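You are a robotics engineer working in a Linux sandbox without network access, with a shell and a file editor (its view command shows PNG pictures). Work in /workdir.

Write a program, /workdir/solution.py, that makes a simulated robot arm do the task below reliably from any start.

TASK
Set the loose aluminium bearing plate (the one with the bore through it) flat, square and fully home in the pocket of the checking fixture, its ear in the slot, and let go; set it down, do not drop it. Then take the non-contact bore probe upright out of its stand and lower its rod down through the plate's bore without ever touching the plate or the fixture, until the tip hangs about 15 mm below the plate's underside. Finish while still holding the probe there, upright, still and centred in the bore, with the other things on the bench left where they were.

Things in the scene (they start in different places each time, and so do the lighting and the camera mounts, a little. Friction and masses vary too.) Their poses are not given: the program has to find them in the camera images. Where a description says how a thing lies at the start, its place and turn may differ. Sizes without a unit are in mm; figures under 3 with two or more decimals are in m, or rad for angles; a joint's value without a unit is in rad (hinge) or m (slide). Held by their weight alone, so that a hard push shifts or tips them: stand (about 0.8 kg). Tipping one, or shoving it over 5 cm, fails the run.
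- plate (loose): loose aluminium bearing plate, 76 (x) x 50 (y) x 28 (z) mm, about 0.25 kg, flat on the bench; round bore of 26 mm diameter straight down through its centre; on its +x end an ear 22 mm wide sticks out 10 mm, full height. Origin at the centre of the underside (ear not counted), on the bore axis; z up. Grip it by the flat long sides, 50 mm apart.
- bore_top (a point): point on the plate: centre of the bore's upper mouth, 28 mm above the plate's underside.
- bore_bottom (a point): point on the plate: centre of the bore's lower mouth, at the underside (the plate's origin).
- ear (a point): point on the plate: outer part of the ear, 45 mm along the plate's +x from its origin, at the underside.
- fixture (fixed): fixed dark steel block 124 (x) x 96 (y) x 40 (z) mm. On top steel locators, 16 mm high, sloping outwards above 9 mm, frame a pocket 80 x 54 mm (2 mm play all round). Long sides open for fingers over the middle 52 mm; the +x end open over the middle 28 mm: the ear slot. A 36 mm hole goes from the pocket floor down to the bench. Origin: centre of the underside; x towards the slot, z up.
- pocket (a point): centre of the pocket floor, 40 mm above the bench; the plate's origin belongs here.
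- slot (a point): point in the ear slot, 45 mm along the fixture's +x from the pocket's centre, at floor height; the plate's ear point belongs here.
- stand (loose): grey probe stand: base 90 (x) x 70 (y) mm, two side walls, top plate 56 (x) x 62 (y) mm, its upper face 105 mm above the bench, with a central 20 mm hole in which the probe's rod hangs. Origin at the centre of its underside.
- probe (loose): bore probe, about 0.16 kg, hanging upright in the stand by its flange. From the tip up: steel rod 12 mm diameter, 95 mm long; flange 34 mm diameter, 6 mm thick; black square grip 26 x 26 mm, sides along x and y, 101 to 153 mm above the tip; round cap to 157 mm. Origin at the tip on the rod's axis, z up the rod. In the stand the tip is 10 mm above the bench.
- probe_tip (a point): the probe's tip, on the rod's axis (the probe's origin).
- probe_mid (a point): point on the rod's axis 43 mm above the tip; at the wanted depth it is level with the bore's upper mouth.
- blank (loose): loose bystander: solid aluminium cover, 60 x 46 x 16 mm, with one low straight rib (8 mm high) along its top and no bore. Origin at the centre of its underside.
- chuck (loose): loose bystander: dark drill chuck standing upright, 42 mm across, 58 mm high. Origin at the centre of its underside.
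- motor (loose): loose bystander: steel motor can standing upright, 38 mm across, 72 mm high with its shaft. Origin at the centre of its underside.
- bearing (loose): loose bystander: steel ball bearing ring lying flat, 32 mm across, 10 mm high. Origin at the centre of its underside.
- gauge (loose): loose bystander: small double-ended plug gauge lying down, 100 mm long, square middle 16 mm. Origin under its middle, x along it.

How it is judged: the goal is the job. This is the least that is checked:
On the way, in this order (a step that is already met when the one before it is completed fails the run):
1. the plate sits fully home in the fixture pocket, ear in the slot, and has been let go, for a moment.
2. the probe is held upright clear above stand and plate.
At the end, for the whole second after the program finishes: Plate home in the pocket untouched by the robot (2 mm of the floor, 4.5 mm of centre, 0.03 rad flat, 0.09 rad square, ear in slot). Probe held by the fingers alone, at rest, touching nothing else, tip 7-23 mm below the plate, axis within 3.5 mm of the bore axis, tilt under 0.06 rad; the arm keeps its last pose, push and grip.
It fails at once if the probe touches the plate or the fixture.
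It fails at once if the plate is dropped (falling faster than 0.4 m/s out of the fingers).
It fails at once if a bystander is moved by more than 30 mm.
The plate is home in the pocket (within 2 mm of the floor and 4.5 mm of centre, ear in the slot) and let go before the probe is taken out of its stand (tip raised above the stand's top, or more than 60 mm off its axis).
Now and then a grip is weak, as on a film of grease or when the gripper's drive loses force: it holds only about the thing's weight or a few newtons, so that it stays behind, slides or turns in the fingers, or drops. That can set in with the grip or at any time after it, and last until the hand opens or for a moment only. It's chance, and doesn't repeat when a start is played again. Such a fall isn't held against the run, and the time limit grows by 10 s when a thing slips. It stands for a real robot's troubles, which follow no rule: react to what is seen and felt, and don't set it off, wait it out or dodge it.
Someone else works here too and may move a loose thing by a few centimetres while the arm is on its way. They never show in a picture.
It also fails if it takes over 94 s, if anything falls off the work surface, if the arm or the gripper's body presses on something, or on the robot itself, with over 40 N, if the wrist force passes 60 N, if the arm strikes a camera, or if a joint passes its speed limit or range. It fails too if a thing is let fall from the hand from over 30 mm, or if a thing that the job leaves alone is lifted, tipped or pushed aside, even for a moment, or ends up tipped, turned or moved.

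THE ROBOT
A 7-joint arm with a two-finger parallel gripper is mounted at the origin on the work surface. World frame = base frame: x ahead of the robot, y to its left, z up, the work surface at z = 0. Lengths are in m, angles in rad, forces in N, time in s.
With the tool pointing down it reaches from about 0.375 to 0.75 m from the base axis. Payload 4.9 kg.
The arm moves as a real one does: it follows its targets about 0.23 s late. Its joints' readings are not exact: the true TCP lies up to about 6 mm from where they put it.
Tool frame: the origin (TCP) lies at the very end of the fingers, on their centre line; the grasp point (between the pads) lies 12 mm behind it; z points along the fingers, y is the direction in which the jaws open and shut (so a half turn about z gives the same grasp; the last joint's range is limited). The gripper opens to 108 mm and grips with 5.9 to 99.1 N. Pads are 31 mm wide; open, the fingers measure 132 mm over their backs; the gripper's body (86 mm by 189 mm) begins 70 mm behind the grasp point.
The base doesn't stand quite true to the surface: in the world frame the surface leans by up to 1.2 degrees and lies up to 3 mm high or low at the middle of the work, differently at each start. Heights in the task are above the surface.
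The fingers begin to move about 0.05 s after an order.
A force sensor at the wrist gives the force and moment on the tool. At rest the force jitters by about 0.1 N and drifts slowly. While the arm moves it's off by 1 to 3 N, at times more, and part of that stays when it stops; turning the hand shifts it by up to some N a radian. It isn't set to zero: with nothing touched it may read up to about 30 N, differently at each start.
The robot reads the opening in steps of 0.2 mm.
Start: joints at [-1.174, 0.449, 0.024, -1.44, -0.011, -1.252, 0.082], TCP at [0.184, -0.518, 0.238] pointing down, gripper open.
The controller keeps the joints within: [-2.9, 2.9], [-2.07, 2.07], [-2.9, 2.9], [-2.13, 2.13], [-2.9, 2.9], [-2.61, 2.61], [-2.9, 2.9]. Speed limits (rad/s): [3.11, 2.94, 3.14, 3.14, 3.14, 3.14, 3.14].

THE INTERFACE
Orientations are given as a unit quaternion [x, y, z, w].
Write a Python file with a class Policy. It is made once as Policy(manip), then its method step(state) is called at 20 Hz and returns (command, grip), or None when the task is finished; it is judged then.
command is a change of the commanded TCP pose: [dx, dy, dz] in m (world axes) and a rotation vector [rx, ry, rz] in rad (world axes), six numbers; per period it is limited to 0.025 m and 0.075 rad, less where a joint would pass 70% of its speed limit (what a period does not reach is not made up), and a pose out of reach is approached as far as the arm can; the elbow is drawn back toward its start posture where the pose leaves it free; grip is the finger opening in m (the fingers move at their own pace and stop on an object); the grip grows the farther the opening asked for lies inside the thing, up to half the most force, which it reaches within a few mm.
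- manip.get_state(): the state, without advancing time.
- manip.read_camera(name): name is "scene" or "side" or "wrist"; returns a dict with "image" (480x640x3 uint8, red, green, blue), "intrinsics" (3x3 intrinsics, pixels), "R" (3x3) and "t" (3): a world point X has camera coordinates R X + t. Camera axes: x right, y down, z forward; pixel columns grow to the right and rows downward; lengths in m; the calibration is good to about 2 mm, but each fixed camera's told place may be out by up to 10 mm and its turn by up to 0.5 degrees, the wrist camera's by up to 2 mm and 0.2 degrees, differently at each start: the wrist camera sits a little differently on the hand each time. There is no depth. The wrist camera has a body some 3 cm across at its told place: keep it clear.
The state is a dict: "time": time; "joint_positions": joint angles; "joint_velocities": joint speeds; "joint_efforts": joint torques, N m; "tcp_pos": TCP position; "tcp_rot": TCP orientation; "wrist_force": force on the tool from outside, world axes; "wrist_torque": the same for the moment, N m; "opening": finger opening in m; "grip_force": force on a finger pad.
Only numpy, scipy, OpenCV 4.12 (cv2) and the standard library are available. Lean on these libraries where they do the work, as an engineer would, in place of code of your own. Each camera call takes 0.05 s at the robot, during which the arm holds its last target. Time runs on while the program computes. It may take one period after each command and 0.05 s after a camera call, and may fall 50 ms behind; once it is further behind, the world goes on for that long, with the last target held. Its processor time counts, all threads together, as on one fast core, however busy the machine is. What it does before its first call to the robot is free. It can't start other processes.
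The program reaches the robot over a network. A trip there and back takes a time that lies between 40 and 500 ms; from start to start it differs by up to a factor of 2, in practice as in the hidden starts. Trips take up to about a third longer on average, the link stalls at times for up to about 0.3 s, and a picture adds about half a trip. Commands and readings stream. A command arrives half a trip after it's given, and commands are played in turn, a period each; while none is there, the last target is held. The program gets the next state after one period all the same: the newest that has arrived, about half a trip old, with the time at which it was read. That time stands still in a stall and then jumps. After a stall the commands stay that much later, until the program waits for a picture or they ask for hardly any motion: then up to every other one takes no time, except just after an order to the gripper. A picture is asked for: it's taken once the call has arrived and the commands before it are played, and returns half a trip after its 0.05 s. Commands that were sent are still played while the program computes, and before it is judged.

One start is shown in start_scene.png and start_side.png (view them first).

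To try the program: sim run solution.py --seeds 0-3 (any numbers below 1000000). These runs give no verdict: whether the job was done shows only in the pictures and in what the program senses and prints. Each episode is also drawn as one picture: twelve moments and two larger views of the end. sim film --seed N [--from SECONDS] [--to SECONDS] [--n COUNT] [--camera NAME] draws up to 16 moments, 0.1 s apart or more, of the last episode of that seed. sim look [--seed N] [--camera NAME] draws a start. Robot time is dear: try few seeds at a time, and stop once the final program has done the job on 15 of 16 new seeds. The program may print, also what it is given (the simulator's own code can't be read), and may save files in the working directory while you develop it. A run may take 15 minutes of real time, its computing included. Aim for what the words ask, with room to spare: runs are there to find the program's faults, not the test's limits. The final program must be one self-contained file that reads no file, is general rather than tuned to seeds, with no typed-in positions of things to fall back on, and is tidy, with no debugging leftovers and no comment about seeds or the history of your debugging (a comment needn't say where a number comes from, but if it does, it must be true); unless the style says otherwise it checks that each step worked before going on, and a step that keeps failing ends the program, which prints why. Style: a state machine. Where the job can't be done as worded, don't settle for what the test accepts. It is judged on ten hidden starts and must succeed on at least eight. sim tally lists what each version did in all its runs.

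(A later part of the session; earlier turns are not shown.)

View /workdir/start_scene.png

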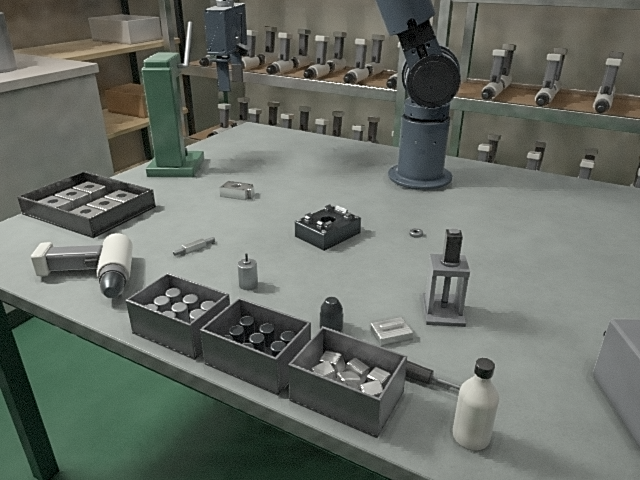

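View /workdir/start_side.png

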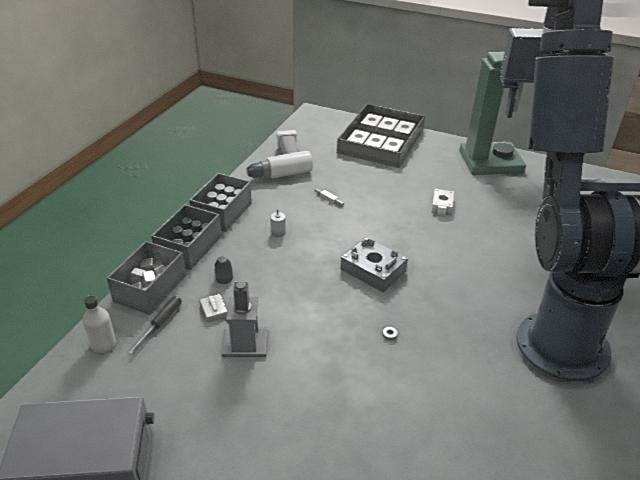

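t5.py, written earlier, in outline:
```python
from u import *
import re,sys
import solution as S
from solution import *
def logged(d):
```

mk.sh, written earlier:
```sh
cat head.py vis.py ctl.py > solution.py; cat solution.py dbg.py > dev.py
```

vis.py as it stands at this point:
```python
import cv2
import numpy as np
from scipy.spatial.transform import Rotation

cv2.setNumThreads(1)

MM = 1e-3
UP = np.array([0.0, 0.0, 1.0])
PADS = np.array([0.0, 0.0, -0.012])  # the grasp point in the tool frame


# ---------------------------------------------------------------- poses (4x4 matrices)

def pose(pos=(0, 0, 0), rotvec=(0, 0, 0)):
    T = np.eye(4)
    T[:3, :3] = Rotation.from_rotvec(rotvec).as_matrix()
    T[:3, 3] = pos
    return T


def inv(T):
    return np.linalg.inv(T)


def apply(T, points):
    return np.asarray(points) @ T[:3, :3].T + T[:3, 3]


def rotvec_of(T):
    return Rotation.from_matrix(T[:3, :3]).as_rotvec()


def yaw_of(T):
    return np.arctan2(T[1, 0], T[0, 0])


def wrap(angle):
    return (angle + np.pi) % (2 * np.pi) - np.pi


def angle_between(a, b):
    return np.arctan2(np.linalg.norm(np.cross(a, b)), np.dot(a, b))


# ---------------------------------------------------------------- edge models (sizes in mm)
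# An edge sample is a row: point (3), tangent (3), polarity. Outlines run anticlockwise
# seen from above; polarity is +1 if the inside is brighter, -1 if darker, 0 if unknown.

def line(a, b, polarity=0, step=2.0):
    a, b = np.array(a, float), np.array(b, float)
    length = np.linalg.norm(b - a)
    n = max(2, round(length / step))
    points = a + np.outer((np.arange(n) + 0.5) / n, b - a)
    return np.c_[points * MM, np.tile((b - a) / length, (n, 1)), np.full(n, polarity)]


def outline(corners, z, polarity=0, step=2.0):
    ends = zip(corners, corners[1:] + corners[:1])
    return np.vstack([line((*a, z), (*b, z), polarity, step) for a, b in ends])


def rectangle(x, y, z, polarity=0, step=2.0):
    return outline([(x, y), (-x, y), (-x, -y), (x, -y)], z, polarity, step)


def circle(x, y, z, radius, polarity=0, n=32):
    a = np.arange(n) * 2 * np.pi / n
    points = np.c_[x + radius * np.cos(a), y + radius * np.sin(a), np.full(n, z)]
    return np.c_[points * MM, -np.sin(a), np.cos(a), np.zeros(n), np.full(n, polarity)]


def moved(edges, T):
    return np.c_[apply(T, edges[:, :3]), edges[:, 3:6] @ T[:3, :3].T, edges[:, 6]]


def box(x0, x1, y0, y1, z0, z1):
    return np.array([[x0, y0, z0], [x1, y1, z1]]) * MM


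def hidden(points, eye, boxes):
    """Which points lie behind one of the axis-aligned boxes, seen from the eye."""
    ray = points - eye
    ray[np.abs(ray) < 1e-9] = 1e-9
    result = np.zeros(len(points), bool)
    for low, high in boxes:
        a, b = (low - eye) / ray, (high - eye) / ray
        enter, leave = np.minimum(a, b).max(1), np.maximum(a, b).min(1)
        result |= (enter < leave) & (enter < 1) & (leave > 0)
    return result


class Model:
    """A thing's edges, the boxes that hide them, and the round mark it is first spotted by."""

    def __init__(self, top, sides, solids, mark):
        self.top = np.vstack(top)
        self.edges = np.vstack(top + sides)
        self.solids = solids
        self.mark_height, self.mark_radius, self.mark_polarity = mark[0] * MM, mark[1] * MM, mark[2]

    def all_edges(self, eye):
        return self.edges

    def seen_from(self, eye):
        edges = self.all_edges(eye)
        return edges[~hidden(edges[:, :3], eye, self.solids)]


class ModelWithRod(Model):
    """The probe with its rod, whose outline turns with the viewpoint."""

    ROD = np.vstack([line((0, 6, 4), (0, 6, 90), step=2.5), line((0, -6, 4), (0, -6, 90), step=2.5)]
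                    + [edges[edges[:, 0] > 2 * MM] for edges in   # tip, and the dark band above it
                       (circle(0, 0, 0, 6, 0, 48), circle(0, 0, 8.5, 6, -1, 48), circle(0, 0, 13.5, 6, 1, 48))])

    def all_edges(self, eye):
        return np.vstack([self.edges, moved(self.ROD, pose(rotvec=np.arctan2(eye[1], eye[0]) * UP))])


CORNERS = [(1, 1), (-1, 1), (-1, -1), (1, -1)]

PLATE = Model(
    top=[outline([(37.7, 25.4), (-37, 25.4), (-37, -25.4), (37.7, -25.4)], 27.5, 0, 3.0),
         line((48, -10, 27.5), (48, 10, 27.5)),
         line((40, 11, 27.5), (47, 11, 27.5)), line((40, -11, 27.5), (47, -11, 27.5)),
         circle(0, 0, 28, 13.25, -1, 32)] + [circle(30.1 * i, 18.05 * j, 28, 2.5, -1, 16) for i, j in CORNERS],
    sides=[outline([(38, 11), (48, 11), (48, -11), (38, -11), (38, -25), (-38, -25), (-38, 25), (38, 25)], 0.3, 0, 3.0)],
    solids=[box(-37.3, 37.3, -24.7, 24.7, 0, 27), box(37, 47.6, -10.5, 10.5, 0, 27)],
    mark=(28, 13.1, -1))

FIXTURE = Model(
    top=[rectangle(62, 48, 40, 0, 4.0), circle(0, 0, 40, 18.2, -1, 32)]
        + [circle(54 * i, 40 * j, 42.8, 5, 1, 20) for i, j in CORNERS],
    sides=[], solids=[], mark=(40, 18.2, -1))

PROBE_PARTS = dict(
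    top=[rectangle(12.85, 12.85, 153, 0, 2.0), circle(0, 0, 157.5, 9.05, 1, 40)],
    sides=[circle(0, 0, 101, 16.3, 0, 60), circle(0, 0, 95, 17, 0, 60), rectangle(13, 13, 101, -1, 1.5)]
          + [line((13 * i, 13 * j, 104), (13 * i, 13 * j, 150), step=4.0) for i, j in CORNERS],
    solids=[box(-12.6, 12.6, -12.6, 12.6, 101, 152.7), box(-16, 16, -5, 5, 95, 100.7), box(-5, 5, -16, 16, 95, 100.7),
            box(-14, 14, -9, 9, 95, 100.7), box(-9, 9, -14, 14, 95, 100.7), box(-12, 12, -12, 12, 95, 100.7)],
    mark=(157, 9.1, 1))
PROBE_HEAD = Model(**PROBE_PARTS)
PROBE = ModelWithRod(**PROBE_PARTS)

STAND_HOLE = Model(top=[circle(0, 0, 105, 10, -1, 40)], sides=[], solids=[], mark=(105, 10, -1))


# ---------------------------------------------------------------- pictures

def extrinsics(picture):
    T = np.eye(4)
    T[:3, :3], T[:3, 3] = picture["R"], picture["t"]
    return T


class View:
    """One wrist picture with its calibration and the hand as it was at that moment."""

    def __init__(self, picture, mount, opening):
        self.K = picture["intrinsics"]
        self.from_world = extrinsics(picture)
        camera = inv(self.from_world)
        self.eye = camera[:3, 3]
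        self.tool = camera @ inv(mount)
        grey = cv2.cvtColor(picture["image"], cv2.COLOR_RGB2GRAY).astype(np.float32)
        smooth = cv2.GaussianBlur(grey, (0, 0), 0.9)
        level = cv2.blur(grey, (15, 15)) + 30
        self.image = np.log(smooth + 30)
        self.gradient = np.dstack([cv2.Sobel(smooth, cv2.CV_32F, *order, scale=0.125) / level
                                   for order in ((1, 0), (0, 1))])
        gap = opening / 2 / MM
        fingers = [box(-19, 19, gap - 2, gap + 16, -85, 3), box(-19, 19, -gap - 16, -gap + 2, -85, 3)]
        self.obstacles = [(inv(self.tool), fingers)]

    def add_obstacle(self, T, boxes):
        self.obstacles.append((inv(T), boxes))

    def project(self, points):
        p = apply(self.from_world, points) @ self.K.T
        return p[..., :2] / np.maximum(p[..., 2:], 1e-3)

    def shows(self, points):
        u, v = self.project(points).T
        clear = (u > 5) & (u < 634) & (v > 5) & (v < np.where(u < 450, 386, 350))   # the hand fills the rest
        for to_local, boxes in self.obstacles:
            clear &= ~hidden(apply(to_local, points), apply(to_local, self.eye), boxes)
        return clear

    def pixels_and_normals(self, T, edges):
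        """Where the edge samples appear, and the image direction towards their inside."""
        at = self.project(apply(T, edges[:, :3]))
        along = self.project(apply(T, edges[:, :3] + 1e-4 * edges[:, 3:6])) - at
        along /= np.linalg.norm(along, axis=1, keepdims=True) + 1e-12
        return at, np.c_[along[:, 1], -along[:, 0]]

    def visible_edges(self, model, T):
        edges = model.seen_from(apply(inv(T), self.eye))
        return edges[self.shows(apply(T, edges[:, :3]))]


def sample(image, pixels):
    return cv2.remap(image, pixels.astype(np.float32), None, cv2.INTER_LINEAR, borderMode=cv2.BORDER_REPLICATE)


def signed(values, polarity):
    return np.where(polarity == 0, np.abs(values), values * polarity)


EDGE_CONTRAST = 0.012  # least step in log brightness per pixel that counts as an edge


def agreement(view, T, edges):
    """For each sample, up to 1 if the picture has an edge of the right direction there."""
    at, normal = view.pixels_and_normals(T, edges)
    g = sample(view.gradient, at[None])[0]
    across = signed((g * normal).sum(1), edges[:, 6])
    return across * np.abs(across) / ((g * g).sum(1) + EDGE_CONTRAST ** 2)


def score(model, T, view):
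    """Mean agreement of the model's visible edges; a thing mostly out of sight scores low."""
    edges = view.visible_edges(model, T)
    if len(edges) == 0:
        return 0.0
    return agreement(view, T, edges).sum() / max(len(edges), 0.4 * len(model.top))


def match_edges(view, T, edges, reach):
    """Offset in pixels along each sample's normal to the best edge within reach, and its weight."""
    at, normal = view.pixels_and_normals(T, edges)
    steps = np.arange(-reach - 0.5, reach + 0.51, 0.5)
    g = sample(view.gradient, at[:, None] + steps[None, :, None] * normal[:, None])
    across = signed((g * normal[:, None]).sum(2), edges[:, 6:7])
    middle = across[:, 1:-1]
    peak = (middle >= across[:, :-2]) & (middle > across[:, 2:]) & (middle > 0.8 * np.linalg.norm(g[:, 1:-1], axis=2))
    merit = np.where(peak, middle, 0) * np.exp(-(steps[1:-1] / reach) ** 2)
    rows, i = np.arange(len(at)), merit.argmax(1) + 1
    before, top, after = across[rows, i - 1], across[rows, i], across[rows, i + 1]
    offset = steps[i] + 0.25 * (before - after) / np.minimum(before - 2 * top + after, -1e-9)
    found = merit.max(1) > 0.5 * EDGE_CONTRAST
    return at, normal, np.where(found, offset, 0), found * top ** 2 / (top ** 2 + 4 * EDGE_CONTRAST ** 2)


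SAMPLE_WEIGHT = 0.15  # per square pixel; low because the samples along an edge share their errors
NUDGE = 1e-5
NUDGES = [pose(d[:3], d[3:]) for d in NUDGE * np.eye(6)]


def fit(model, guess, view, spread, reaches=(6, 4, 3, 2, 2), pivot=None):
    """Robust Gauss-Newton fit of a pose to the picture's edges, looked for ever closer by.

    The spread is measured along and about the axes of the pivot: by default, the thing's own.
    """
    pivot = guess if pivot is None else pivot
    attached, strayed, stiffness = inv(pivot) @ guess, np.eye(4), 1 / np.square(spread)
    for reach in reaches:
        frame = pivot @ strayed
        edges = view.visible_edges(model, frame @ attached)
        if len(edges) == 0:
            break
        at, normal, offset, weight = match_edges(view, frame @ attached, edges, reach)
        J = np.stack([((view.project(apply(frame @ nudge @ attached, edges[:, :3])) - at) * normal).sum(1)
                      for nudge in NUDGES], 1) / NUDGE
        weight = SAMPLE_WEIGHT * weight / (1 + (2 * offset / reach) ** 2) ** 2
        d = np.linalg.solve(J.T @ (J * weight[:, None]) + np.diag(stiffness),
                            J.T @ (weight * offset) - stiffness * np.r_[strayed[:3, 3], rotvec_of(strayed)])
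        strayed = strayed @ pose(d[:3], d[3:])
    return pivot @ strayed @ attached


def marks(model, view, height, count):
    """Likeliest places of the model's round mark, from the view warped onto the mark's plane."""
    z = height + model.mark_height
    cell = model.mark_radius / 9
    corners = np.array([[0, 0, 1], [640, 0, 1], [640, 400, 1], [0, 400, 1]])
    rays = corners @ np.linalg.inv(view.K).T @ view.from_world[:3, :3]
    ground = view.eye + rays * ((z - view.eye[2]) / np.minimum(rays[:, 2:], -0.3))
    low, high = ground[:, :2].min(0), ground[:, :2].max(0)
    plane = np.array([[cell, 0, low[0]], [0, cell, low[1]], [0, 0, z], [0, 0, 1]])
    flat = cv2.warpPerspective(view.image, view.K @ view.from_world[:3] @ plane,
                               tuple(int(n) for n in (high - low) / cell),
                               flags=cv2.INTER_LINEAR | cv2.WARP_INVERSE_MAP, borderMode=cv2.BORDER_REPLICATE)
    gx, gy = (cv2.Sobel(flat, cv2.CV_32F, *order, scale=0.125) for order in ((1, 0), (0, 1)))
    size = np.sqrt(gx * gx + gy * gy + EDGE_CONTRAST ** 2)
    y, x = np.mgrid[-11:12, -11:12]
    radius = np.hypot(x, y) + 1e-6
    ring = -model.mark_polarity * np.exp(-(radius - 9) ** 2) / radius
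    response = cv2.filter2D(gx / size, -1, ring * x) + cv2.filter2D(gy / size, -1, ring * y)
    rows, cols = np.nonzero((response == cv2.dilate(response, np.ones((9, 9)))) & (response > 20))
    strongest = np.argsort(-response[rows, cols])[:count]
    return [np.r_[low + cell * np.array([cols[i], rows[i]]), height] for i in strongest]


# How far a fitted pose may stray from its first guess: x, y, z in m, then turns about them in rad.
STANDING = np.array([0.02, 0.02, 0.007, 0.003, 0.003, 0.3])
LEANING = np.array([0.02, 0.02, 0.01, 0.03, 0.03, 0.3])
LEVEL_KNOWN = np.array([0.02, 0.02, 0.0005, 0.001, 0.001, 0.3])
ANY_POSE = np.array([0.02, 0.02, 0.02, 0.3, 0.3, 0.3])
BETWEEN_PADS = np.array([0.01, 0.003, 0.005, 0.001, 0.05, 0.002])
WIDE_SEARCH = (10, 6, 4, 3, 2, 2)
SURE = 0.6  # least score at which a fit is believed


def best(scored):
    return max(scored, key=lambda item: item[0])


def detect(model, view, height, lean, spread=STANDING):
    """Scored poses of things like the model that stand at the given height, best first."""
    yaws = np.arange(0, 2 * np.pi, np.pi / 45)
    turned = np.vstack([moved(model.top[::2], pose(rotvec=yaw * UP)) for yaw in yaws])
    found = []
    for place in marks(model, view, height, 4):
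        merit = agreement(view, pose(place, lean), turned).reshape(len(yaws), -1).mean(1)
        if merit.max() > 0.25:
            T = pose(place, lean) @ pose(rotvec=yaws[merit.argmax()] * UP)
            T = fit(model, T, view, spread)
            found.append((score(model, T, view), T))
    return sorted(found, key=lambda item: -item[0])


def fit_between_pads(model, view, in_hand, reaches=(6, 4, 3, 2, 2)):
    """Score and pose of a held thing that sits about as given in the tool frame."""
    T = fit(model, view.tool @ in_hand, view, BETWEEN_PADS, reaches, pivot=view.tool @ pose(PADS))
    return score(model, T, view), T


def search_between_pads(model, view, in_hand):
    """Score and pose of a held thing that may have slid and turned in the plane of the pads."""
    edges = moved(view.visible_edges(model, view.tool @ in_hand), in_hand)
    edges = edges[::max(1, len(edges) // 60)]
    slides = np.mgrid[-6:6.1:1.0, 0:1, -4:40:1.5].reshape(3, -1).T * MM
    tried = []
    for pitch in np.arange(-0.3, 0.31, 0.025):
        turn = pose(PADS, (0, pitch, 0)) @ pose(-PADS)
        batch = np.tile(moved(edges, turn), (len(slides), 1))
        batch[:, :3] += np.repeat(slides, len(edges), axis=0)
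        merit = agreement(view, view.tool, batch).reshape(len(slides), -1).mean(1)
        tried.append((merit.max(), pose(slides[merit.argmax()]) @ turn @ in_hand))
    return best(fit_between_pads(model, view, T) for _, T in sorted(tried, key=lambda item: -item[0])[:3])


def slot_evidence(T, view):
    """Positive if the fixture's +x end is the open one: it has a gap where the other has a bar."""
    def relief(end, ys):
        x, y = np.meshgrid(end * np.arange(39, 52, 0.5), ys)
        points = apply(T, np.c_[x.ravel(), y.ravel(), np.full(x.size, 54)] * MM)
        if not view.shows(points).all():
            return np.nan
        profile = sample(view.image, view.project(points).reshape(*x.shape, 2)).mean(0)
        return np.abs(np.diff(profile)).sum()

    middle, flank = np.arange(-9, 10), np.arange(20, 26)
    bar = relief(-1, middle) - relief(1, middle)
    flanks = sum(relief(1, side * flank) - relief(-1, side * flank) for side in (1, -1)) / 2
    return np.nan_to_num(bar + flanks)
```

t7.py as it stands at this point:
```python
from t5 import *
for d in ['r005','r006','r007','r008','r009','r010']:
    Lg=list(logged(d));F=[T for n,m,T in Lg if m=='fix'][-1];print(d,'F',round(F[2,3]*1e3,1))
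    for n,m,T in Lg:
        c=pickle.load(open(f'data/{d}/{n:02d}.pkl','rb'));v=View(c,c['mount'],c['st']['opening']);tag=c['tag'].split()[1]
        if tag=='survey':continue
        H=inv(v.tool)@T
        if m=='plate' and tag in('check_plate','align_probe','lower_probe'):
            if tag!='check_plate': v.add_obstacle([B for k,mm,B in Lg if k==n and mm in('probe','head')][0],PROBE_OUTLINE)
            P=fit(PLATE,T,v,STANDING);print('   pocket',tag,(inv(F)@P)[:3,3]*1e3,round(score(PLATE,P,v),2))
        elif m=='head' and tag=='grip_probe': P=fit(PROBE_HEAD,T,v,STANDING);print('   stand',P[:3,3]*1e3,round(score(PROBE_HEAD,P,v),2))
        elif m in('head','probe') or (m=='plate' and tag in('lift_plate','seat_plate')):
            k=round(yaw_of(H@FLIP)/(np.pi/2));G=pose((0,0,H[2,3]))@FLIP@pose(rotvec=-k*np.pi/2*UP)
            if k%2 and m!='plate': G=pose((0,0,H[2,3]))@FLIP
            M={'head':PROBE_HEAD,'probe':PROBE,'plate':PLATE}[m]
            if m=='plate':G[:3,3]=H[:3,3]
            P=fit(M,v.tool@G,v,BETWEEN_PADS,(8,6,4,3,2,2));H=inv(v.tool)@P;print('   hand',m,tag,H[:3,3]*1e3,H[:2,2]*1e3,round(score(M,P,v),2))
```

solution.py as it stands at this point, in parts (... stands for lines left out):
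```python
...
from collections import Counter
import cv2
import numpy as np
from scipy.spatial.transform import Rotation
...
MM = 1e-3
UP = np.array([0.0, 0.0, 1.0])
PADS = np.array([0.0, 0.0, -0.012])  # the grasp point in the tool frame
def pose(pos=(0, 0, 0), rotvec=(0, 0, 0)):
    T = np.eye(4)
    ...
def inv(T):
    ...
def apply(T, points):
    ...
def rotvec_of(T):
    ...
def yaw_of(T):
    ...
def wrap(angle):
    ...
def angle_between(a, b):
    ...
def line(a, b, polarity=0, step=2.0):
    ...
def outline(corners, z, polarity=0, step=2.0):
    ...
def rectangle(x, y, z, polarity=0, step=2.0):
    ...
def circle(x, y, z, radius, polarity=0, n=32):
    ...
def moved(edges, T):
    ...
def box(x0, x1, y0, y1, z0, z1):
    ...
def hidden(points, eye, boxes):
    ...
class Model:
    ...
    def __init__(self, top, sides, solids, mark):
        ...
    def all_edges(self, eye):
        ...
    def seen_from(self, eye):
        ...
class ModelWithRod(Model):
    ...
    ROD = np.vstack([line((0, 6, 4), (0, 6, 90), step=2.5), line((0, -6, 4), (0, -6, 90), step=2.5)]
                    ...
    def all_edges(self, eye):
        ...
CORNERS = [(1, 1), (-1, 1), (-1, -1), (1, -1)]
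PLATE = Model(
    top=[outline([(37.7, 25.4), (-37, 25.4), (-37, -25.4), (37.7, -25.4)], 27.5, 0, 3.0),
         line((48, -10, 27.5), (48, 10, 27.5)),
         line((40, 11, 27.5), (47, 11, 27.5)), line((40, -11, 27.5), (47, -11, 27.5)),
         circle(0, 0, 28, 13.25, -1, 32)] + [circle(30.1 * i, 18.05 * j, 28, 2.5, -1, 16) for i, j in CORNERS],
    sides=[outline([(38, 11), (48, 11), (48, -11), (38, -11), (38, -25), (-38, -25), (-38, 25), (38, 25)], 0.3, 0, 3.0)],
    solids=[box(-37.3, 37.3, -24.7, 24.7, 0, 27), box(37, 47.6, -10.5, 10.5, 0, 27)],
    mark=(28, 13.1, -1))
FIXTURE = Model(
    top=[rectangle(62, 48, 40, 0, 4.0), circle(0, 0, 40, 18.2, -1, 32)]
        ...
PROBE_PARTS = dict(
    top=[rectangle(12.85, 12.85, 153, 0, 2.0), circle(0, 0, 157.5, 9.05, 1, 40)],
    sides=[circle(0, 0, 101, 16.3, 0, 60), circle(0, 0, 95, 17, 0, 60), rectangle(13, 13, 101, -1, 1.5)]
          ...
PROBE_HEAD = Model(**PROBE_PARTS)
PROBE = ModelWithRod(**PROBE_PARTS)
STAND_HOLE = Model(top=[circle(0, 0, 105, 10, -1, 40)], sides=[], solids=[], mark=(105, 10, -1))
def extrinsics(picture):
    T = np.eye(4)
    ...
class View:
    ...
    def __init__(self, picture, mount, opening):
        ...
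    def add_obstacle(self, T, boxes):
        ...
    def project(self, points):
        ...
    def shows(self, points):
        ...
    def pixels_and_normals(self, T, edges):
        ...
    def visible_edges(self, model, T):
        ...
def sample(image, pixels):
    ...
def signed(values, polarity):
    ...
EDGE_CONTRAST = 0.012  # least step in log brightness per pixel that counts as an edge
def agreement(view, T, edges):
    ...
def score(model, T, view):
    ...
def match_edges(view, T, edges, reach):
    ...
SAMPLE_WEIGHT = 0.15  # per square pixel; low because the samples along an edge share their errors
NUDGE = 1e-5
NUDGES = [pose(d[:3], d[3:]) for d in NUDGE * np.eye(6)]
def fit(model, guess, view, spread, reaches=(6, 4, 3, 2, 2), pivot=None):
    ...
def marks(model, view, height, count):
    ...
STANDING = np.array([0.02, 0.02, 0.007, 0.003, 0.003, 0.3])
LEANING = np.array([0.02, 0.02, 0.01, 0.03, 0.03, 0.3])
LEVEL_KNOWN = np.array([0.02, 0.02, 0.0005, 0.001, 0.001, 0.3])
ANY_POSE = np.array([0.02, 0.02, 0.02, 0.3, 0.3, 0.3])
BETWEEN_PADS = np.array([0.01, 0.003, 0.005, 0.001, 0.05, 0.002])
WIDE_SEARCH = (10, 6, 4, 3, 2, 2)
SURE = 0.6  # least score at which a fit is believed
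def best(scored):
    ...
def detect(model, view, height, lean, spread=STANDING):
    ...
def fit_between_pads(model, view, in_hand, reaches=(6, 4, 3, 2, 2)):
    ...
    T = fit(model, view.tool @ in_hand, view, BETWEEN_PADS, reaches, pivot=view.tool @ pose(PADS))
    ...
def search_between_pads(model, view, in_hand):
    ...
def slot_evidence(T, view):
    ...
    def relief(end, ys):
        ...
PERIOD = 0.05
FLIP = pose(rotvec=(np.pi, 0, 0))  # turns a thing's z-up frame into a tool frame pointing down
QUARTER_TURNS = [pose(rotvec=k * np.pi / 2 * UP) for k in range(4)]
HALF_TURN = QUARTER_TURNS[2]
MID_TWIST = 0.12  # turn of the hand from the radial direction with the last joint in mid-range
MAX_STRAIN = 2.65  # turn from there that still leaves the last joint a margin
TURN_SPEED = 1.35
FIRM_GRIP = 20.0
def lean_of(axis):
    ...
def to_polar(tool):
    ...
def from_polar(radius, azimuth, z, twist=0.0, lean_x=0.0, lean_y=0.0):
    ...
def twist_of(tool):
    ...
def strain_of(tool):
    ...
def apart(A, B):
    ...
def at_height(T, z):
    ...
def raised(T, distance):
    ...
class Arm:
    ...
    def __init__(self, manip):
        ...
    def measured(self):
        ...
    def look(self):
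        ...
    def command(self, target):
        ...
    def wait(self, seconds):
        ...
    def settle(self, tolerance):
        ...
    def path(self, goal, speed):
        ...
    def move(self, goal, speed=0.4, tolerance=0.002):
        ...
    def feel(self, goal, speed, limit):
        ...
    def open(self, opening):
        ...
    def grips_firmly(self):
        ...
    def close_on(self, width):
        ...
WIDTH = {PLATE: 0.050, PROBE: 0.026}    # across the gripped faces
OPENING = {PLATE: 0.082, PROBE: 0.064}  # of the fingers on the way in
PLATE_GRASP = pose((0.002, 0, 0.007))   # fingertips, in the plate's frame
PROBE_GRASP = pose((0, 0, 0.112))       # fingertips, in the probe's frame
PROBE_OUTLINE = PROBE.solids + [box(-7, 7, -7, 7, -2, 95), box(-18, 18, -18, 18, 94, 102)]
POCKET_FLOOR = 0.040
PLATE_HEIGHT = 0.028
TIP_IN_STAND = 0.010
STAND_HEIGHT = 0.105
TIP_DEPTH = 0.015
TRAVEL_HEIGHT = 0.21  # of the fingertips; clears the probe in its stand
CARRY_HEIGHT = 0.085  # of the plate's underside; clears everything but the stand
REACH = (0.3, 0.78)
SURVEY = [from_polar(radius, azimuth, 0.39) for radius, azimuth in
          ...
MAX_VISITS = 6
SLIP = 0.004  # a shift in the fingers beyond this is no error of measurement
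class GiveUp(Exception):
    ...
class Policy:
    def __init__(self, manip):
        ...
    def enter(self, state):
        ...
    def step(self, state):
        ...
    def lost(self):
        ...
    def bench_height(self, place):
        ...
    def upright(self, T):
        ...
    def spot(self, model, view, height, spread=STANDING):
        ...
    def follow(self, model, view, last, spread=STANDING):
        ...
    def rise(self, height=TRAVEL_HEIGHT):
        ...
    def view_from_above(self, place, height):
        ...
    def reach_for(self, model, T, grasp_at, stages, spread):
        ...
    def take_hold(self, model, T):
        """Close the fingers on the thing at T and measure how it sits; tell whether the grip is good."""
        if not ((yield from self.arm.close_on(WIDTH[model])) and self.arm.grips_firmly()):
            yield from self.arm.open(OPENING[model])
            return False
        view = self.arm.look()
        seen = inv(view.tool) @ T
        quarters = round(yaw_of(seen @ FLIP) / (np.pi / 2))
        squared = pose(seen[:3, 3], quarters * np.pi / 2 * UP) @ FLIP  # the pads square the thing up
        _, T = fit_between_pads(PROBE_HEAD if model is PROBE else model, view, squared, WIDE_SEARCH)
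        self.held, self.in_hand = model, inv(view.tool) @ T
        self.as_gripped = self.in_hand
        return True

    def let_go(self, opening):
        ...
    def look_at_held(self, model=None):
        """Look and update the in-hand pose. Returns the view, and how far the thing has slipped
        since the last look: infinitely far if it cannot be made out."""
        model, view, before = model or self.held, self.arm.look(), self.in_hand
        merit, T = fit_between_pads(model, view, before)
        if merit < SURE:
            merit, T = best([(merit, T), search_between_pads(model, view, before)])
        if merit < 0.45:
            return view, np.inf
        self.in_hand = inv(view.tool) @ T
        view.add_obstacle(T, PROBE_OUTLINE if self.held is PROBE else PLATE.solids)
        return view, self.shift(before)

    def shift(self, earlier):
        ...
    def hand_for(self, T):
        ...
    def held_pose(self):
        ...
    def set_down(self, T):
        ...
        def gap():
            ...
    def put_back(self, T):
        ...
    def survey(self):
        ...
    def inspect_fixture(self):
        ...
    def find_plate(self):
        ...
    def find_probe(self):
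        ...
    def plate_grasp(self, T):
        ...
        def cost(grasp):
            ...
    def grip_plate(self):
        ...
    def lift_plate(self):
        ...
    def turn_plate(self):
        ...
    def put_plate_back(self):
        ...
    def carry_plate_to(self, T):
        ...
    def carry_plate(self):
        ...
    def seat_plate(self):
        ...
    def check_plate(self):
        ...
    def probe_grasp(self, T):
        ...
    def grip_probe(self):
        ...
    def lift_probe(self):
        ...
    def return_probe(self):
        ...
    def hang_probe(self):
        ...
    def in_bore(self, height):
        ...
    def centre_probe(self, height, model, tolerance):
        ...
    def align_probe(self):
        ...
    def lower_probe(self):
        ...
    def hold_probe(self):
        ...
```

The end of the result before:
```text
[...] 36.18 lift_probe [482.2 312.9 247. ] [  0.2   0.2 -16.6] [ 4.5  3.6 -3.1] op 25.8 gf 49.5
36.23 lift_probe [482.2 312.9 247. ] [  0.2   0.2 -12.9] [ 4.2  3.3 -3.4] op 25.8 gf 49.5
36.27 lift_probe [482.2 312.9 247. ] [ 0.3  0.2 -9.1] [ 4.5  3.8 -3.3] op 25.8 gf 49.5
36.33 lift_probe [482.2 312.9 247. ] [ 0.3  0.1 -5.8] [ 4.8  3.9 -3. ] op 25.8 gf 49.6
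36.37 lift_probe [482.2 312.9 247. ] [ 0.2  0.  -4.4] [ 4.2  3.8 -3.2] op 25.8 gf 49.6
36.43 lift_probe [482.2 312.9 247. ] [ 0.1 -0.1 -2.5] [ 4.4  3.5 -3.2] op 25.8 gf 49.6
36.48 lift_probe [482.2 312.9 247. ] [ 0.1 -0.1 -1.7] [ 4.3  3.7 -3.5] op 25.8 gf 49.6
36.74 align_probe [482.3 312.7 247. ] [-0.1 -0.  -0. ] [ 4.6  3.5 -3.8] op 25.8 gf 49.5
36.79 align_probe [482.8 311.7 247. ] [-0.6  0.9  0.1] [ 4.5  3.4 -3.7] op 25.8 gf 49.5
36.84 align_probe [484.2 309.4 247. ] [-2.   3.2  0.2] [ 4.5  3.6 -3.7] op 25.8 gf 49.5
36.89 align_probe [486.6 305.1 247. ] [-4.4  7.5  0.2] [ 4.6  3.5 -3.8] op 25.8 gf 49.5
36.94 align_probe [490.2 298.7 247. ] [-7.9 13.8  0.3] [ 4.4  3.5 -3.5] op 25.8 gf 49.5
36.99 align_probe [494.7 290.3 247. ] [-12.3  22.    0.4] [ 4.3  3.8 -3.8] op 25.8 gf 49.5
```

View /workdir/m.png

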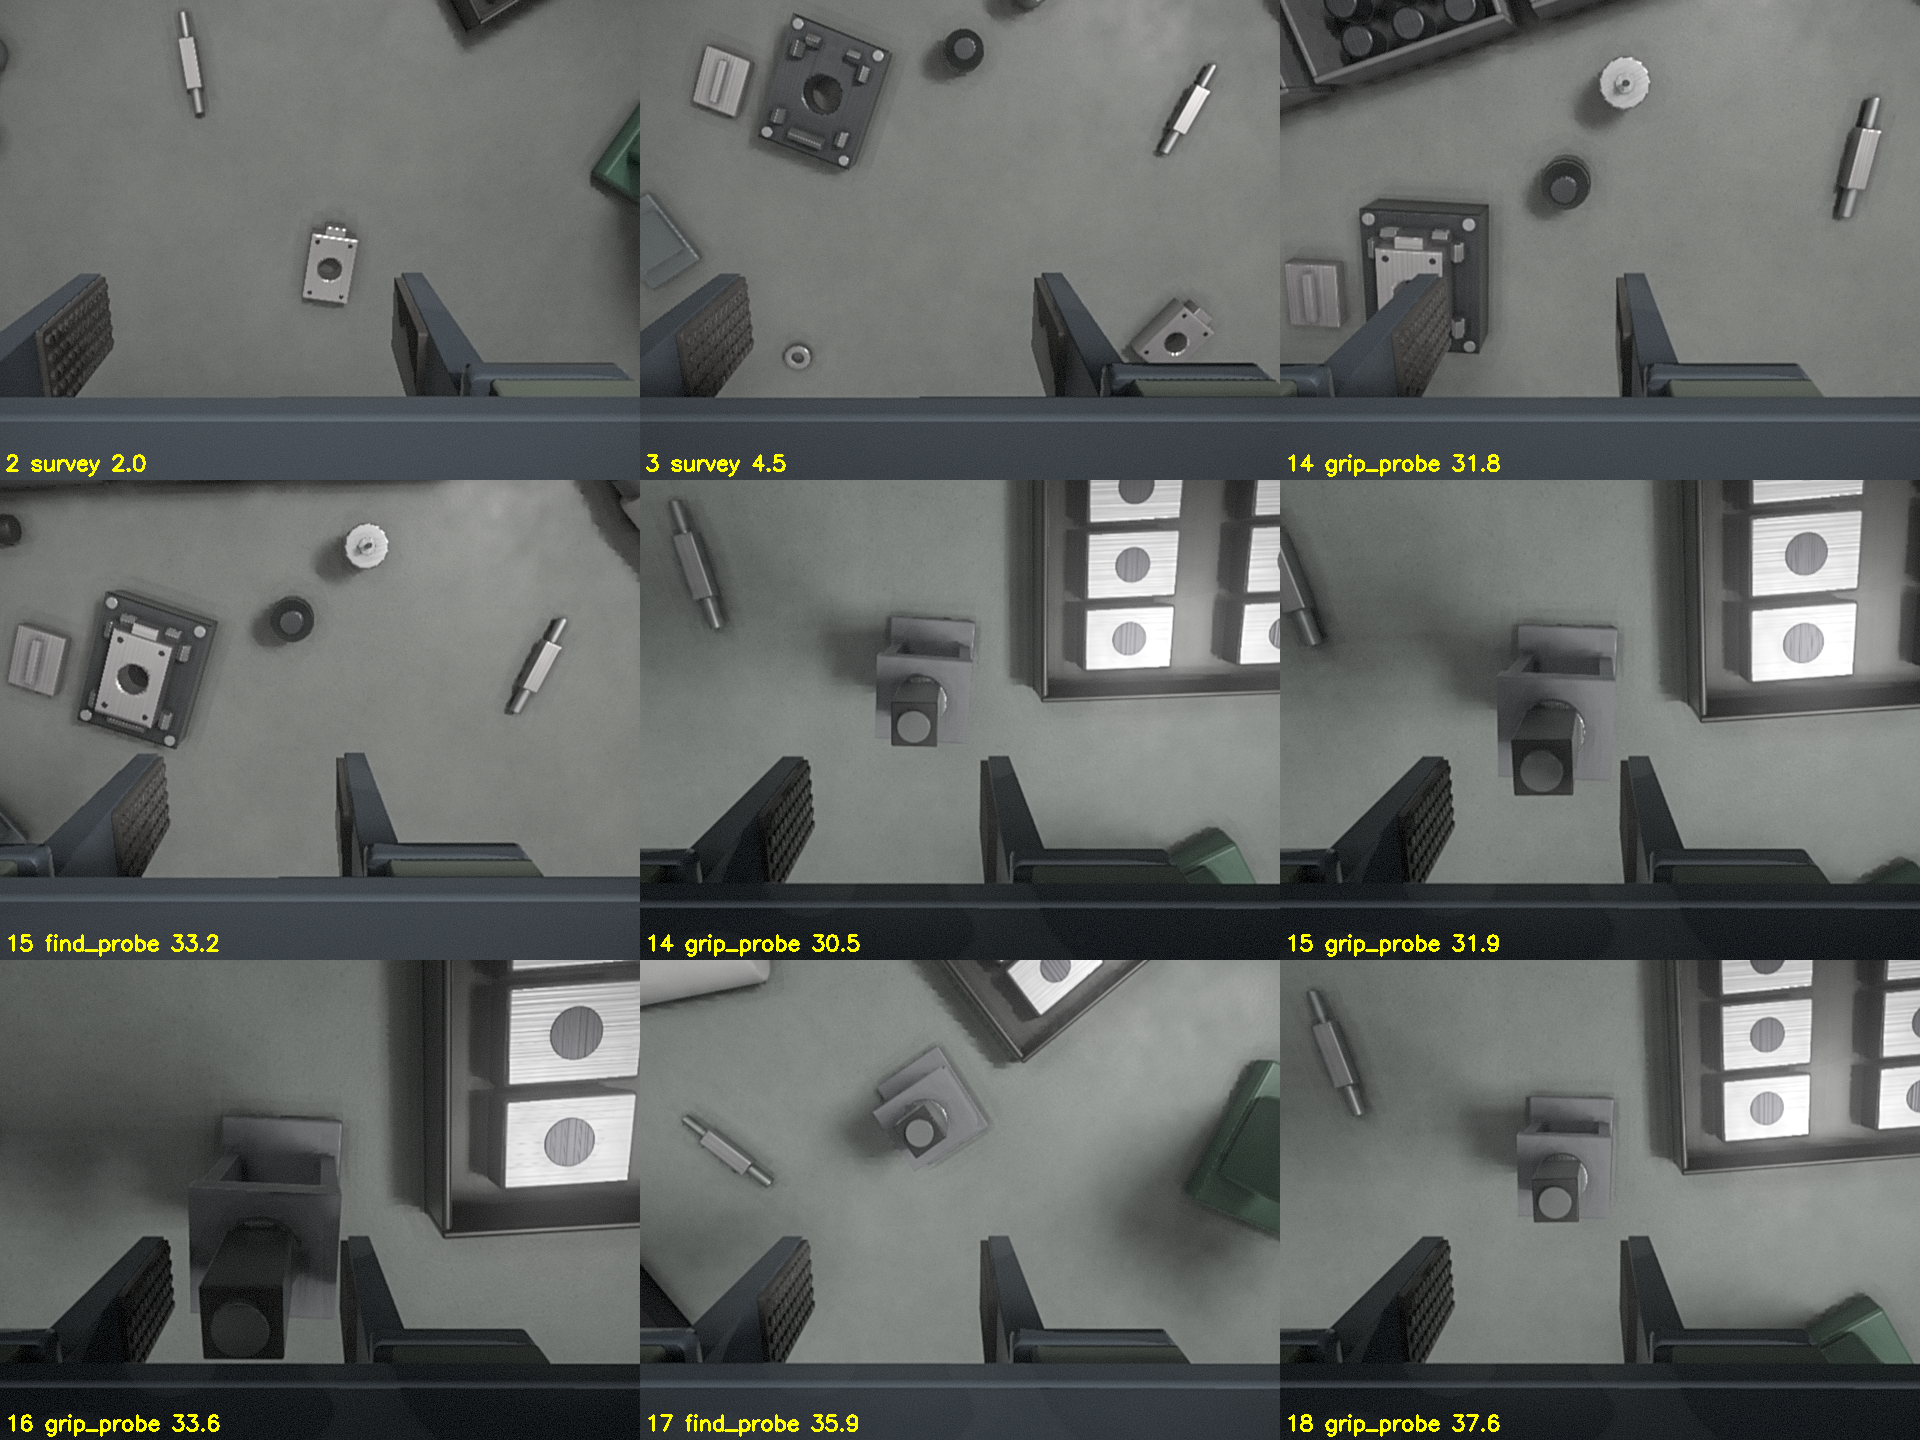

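```bash
cd /workdir; cat > t8.py <<'E'
from t5 import *
def sc(model,T,v,edges,p,c,pos):
    edges=edges[v.shows(apply(T,edges[:,:3]))]
    if len(edges)==0: return 0
    at,n=v.pixels_and_normals(T,edges);g=sample(v.gradient,at[None])[0];a=np.maximum(signed((g*n).sum(1),edges[:,6]),0);m=(g*g).sum(1)+1e-12
    r=(a*a/m)**(p/2)*m/(m+c*c)
    if pos:
        _,_,o,w=match_edges(v,T,edges,3);r=r*(w>0)/(1+(o/1.0)**4)
    return r.sum()/max(len(edges),.6*len(model.top))
R={}
for d in sorted(x[5:] for x in glob.glob('data/r*')):
    L=list(logged(d));tr={}
    for c in pics(d):
        tag=c['tag'].split()[1]
        if tag not in('survey','grip_probe','find_probe','grip_plate','inspect_fixture'):continue
        v=View(c,c['mount'],c['st']['opening'])
        for nm,m,h in(('plate',PLATE,0),('fix',FIXTURE,0),('head',PROBE_HEAD,.01)):
            if tag!='survey' and {'grip_probe':'head','find_probe':'head','grip_plate':'plate','inspect_fixture':'fix'}[tag]!=nm:continue
            ref=[T for n,k,T in L if k==nm and (n>4 or nm=='plate')][:6]
            for s0,T in detect(m,v,h,np.zeros(3)):
                if not .3<np.hypot(*T[:2,3])<.78: continue
                true=any(apart(T,r)<.006 for r in ref)
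                if not true and any(apart(T,r)<.03 for r in ref) and s0>.7: continue
                e=m.seen_from(apply(inv(T),v.eye))
                R.setdefault((nm,true),[]).append([s0]+[sc(m,T,v,E,p,cc,pos) for E in (e,m.top) for p,cc,pos in((8,.012,0),(8,.006,0),(4,.006,1),(8,.006,1))]+[int(d[1:]),int(c['tag'].split()[0])])
for k in sorted(R):
    A=np.array(R[k]);print(k,len(A))
    i=np.argsort(A[:,8]);print(A[i[:7]] if k[1] else A[i[::-1][:5]]); print('ext',A.min(0) if k[1] else A.max(0))
E
OMP_NUM_THREADS=1 python3 t8.py
```

```text
('fix', False) 43
[[ 0.421  0.204  0.223  0.21   0.192  0.204  0.223  0.21   0.192 16.     2.   ]
 [ 0.322  0.244  0.281  0.213  0.188  0.244  0.281  0.213  0.188 10.     3.   ]
 [ 0.279  0.215  0.262  0.195  0.174  0.215  0.262  0.195  0.174  9.     5.   ]
 [ 0.359  0.241  0.277  0.194  0.163  0.241  0.277  0.194  0.163 16.     2.   ]
 [ 0.195  0.177  0.217  0.165  0.158  0.177  0.217  0.165  0.158 10.     4.   ]]
ext [ 0.421  0.244  0.283  0.213  0.192  0.244  0.283  0.213  0.192 16.     5.   ]
('fix', True) 38
[[ 0.694  0.421  0.425  0.418  0.399  0.421  0.425  0.418  0.399  8.     4.   ]
 [ 0.693  0.422  0.426  0.421  0.402  0.422  0.426  0.421  0.402 12.     4.   ]
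 [ 0.693  0.644  0.676  0.483  0.464  0.644  0.676  0.483  0.464 10.     5.   ]
 [ 0.779  0.561  0.589  0.521  0.497  0.561  0.589  0.521  0.497 15.     2.   ]
 [ 0.902  0.571  0.581  0.529  0.514  0.571  0.581  0.529  0.514  5.     4.   ]
 [ 0.913  0.658  0.667  0.624  0.609  0.658  0.667  0.624  0.609 13.     2.   ]
 [ 0.853  0.784  0.835  0.67   0.64   0.784  0.835  0.67   0.64  14.     3.   ]]
ext [0.693 0.421 0.425 0.418 0.399 0.421 0.425 0.418 0.399 5.    2.   ]
('head', False) 247
[[ 0.3    0.23   0.276  0.21   0.187  0.497  0.538  0.445  0.4   11.     4.   ]
 [ 0.327  0.258  0.293  0.187  0.17   0.551  0.594  0.426  0.387 16.     4.   ]
 [ 0.311  0.25   0.29   0.184  0.166  0.573  0.622  0.422  0.384 12.     3.   ]
 [ 0.307  0.24   0.285  0.203  0.183  0.5    0.543  0.417  0.376  7.     4.   ]
 [ 0.293  0.234  0.272  0.159  0.146  0.559  0.607  0.394  0.362  8.     3.   ]]
ext [ 0.675  0.556  0.596  0.301  0.274  0.623  0.67   0.445  0.4   16.    32.   ]
('head', True) 65
[[ 0.584  0.511  0.558  0.379  0.349  0.339  0.363  0.206  0.186  6.    16.   ]
 [ 0.717  0.635  0.672  0.508  0.48   0.507  0.516  0.371  0.36  13.    17.   ]
 [ 0.792  0.653  0.679  0.549  0.496  0.557  0.568  0.419  0.401 15.    21.   ]
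 [ 0.863  0.767  0.797  0.629  0.592  0.511  0.516  0.432  0.422  8.    21.   ]
 [ 0.835  0.743  0.767  0.612  0.584  0.528  0.535  0.436  0.428 12.    22.   ]
 [ 0.92   0.843  0.858  0.637  0.607  0.496  0.5    0.444  0.43  10.    16.   ]
 [ 0.893  0.828  0.853  0.724  0.698  0.506  0.518  0.453  0.442 11.    17.   ]]
ext [0.574 0.511 0.557 0.379 0.349 0.339 0.363 0.206 0.186 5.    2.   ]
('plate', False) 148
[[ 0.36   0.311  0.352  0.296  0.278  0.318  0.36   0.303  0.288 11.     6.   ]
 [ 0.445  0.328  0.366  0.308  0.266  0.313  0.342  0.29   0.252  8.     2.   ]
 [ 0.365  0.272  0.321  0.254  0.222  0.306  0.345  0.282  0.248 15.     2.   ]
 [ 0.445  0.331  0.369  0.299  0.26   0.32   0.348  0.28   0.245 12.     2.   ]
 [ 0.404  0.271  0.315  0.242  0.207  0.293  0.339  0.26   0.224  6.     3.   ]]
ext [ 0.483  0.356  0.402  0.308  0.278  0.32   0.371  0.303  0.288 16.    14.   ]
('plate', True) 78
[[ 0.286  0.197  0.222  0.158  0.132  0.14   0.157  0.109  0.094  5.     4.   ]
 [ 0.366  0.199  0.216  0.153  0.122  0.146  0.16   0.12   0.096  9.     2.   ]
 [ 0.337  0.242  0.277  0.188  0.152  0.219  0.243  0.179  0.139 14.     7.   ]
 [ 0.265  0.193  0.26   0.172  0.146  0.2    0.265  0.18   0.154 10.     8.   ]
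 [ 0.309  0.255  0.286  0.204  0.182  0.256  0.287  0.201  0.178 16.     8.   ]
 [ 0.458  0.335  0.377  0.24   0.204  0.308  0.346  0.24   0.201  9.     4.   ]
 [ 0.403  0.324  0.364  0.253  0.223  0.318  0.347  0.258  0.23  16.     9.   ]]
ext [0.265 0.193 0.216 0.153 0.122 0.14  0.157 0.109 0.094 5.    2.   ]
```

```bash
cd /workdir; python3 - <<'E'
def between(a,b,new):
    global s
    i=s.index(a); j=s.index(b,i) if b else len(s); s=s[:i]+new+s[j:]
def rep(a,b):
    global s
    assert a in s,a; s=s.replace(a,b)
s=open('vis.py').read()
between("def score(","def match_edges(","")
rep("SAMPLE_WEIGHT = 0.15",'''def score(model, T, view):
    """Share of the model's visible edges found just where they belong; low for a thing mostly out of sight."""
    edges = view.visible_edges(model, T)
    if len(edges) == 0:
        return 0.0
    _, _, offset, weight = match_edges(view, T, edges, 3)
    aligned = np.maximum(agreement(view, T, edges, 0.4 * EDGE_CONTRAST), 0) ** 2
    return (aligned * (weight > 0) / (1 + offset ** 4)).sum() / max(len(edges), 0.5 * len(model.top))


SAMPLE_WEIGHT = 0.15''')
rep("def agreement(view, T, edges):","def agreement(view, T, edges, contrast=EDGE_CONTRAST):");rep("((g * g).sum(1) + EDGE_CONTRAST ** 2)","((g * g).sum(1) + contrast ** 2)")
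rep("SURE = 0.6  # least score at which a fit is believed","LIKELY, SURE = 0.36, 0.55  # scores: a fit is believed, and no better one is looked for")
open('vis.py','w').write(s)
E
sh mk.sh; cat > t9.py <<'E'
from t5 import *
R={}
for d in sorted(x[5:] for x in glob.glob('data/r01[1-9]')):
    L=list(logged(d))
    for n,m,T in L:
        c=pickle.load(open(f'data/{d}/{n:02d}.pkl','rb'));v=View(c,c['mount'],c['st']['opening']);tag=c['tag'].split()[1]
        M={'head':PROBE_HEAD,'probe':PROBE,'plate':PLATE,'fix':FIXTURE}[m]
        for k,mm,B in L:
            if k==n and m=='plate' and mm in('probe','head') and tag!='survey':v.add_obstacle(B,PROBE_OUTLINE)
            if k==n and m=='fix' and mm=='plate' and tag!='survey':v.add_obstacle(B,PLATE.solids)
        held=c['st']['grip_force']>10 and (m in('head','probe') or (m=='plate' and 'plate' in tag))
        bad=[]
        if held:
            H=inv(v.tool)@T
            for dz in (-.004,-.008,-.014,-.025):
                s1,T1=fit_between_pads(M,v,pose(dz*UP)@H);e=np.linalg.norm((T1-T)[:3,3])
                if e>.003: bad.append(s1)
        R.setdefault((m,tag,held),[]).append((score(M,T,v),max(bad+[0])))
for k in sorted(R): A=np.array(R[k]);print(k,len(A),np.sort(A[:,0])[:4],np.median(A[:,0]).round(2),'wrong',np.sort(A[:,1])[-3:])
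E
OMP_NUM_THREADS=1 python3 t9.py
```

```text
('fix', 'inspect_fixture', False) 6 [0.845 0.858 0.863 0.891] 0.88 wrong [0. 0. 0.]
('fix', 'seat_plate', False) 13 [0.513 0.762 0.774 0.775] 0.79 wrong [0. 0. 0.]
('fix', 'survey', False) 8 [0.623 0.665 0.683 0.748] 0.78 wrong [0. 0. 0.]
('head', 'grip_probe', False) 14 [0.556 0.608 0.624 0.628] 0.65 wrong [0. 0. 0.]
('head', 'grip_probe', True) 5 [0.543 0.687 0.695 0.699] 0.7 wrong [0.28  0.323 0.401]
('head', 'lift_probe', True) 4 [0.553 0.652 0.654 0.691] 0.65 wrong [0.325 0.444 0.503]
('head', 'lower_probe', True) 5 [0.609 0.629 0.652 0.682] 0.65 wrong [0.516 0.591 0.643]
('head', 'survey', False) 3 [0.566 0.684 0.688] 0.68 wrong [0. 0. 0.]
('plate', 'align_probe', False) 10 [0.731 0.773 0.825 0.834] 0.84 wrong [0. 0. 0.]
('plate', 'check_plate', False) 6 [0.801 0.827 0.832 0.835] 0.83 wrong [0. 0. 0.]
('plate', 'grip_plate', False) 21 [0.637 0.639 0.654 0.67 ] 0.75 wrong [0. 0. 0.]
('plate', 'grip_plate', True) 7 [0.567 0.634 0.659 0.697] 0.7 wrong [0.367 0.372 0.431]
('plate', 'lift_plate', True) 7 [0.619 0.653 0.669 0.67 ] 0.67 wrong [0.333 0.344 0.386]
('plate', 'lower_probe', False) 6 [0.706 0.769 0.818 0.83 ] 0.82 wrong [0. 0. 0.]
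('plate', 'seat_plate', True) 12 [0.645 0.662 0.662 0.668] 0.71 wrong [0.355 0.37  0.456]
('plate', 'survey', False) 6 [0.814 0.82  0.826 0.856] 0.84 wrong [0. 0. 0.]
('probe', 'align_probe', True) 8 [0.536 0.546 0.55  0.572] 0.58 wrong [0.488 0.501 0.517]
('probe', 'lift_probe', True) 3 [0.575 0.58  0.661] 0.58 wrong [0.285 0.461 0.509]
```

```bash
cd /workdir; python3 - <<'E'
def between(a,b,new):
    global s
    i=s.index(a); j=s.index(b,i) if b else len(s); s=s[:i]+new+s[j:]
def rep(a,b):
    global s
    assert a in s,a; s=s.replace(a,b)
s=open('vis.py').read()
between("BETWEEN_PADS =","WIDE_SEARCH",'''JUST_GRIPPED = np.array([0.003, 0.003, 0.003, 0.001, 0.02, 0.002])  # these two in the tool's axes
SLIPPING = np.array([0.0007, 0.001, 0.01, 0.001, 0.03, 0.002])
''')
rep("def fit_between_pads(model, view, in_hand, reaches=(6, 4, 3, 2, 2)):","def fit_between_pads(model, view, in_hand, spread, reaches=(6, 4, 3, 2, 2)):")
rep("view, BETWEEN_PADS, reaches","view, spread, reaches")
rep("fit_between_pads(model, view, T) for","fit_between_pads(model, view, T, JUST_GRIPPED) for")
rep("def slot_evidence(",'''def track_between_pads(model, view, in_hand):
    """Score and pose of a held thing. A slip is believed only if it explains the picture clearly better."""
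    merit, T = fit_between_pads(model, view, in_hand, SLIPPING)
    slipped = [fit_between_pads(model, view, pose(slide * UP) @ in_hand, SLIPPING) for slide in (0.006, 0.012)]
    if merit < SURE:
        slipped.append(search_between_pads(model, view, in_hand))
    return best(slipped) if best(slipped)[0] > merit + 0.04 else (merit, T)


def slot_evidence(''')
open('vis.py','w').write(s)
s=open('ctl.py').read()
rep("view, squared, WIDE_SEARCH)","view, squared, JUST_GRIPPED, WIDE_SEARCH)")
between("        merit, T = fit_between_pads(model, view, before)","            return view, np.inf","        merit, T = track_between_pads(model, view, before)\n        if merit < LIKELY:\n")
open('ctl.py','w').write(s)
E
sh mk.sh; cat > t10.py <<'E'
from t5 import *
import time
R={}
for d in sorted(x[5:] for x in glob.glob('data/r01[1-9]')):
    for n,m,T in logged(d):
        c=pickle.load(open(f'data/{d}/{n:02d}.pkl','rb'));v=View(c,c['mount'],c['st']['opening']);tag=c['tag'].split()[1]
        M={'head':PROBE_HEAD,'probe':PROBE,'plate':PLATE,'fix':FIXTURE}[m]
        if c['st']['grip_force']>10 and (m in('head','probe') or (m=='plate' and 'plate' in tag)):
            H=inv(v.tool)@T;E=[]
            for dz,p in ((0,0),(-.004,0),(-.008,0),(-.014,0),(-.025,0),(-.005,.06),(0,-.15)):
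                G=pose(dz*UP)@pose(PADS,(0,p,0))@pose(-PADS)@H
                s1,T1=track_between_pads(M,v,G);e=(inv(v.tool)@T1-H)[:3,3]*1e3;E.append([abs(e[0]),abs(e[2])])
            R.setdefault((m,tag),[]).append(E)
for k in sorted(R): A=np.array(R[k]);print(k,len(A),'x',A[:,:,0].max(0),'z',A[:,:,1].max(0))
E
OMP_NUM_THREADS=1 python3 t10.py
```

```text
Traceback (most recent call last):
  File "/workdir/t10.py", line 12, in <module>
    s1,T1=track_between_pads(M,v,G);e=(inv(v.tool)@T1-H)[:3,3]*1e3;E.append([abs(e[0]),abs(e[2])])
          ~~~~~~~~~~~~~~~~~~^^^^^^^
  File "/workdir/solution.py", line 363, in track_between_pads
    slipped.append(search_between_pads(model, view, in_hand))
                   ~~~~~~~~~~~~~~~~~~~^^^^^^^^^^^^^^^^^^^^^^
  File "/workdir/solution.py", line 353, in search_between_pads
    merit = agreement(view, view.tool, batch).reshape(len(slides), -1).mean(1)
            ~~~~~~~~~^^^^^^^^^^^^^^^^^^^^^^^^
  File "/workdir/solution.py", line 227, in agreement
    g = sample(view.gradient, at[None])[0]
        ~~~~~~^^^^^^^^^^^^^^^^^^^^^^^^^
  File "/workdir/solution.py", line 214, in sample
    return cv2.remap(image, pixels.astype(np.float32), None, cv2.INTER_LINEAR, borderMode=cv2.BORDER_REPLICATE)
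           ~~~~~~~~~^^^^^^^^^^^^^^^^^^^^^^^^^^^^^^^^^^^^^^^^^^^^^^^^^^^^^^^^^^^^^^^^^^^^^^^^^^^^^^^^^^^^^^^^^^^
cv2.error: OpenCV(4.12.0) /io/opencv/modules/imgproc/src/imgwarp.cpp:1713: error: (-215:Assertion failed) dst.cols < SHRT_MAX && dst.rows < SHRT_MAX && src.cols < SHRT_MAX && src.rows < SHRT_MAX in function 'remap'
```

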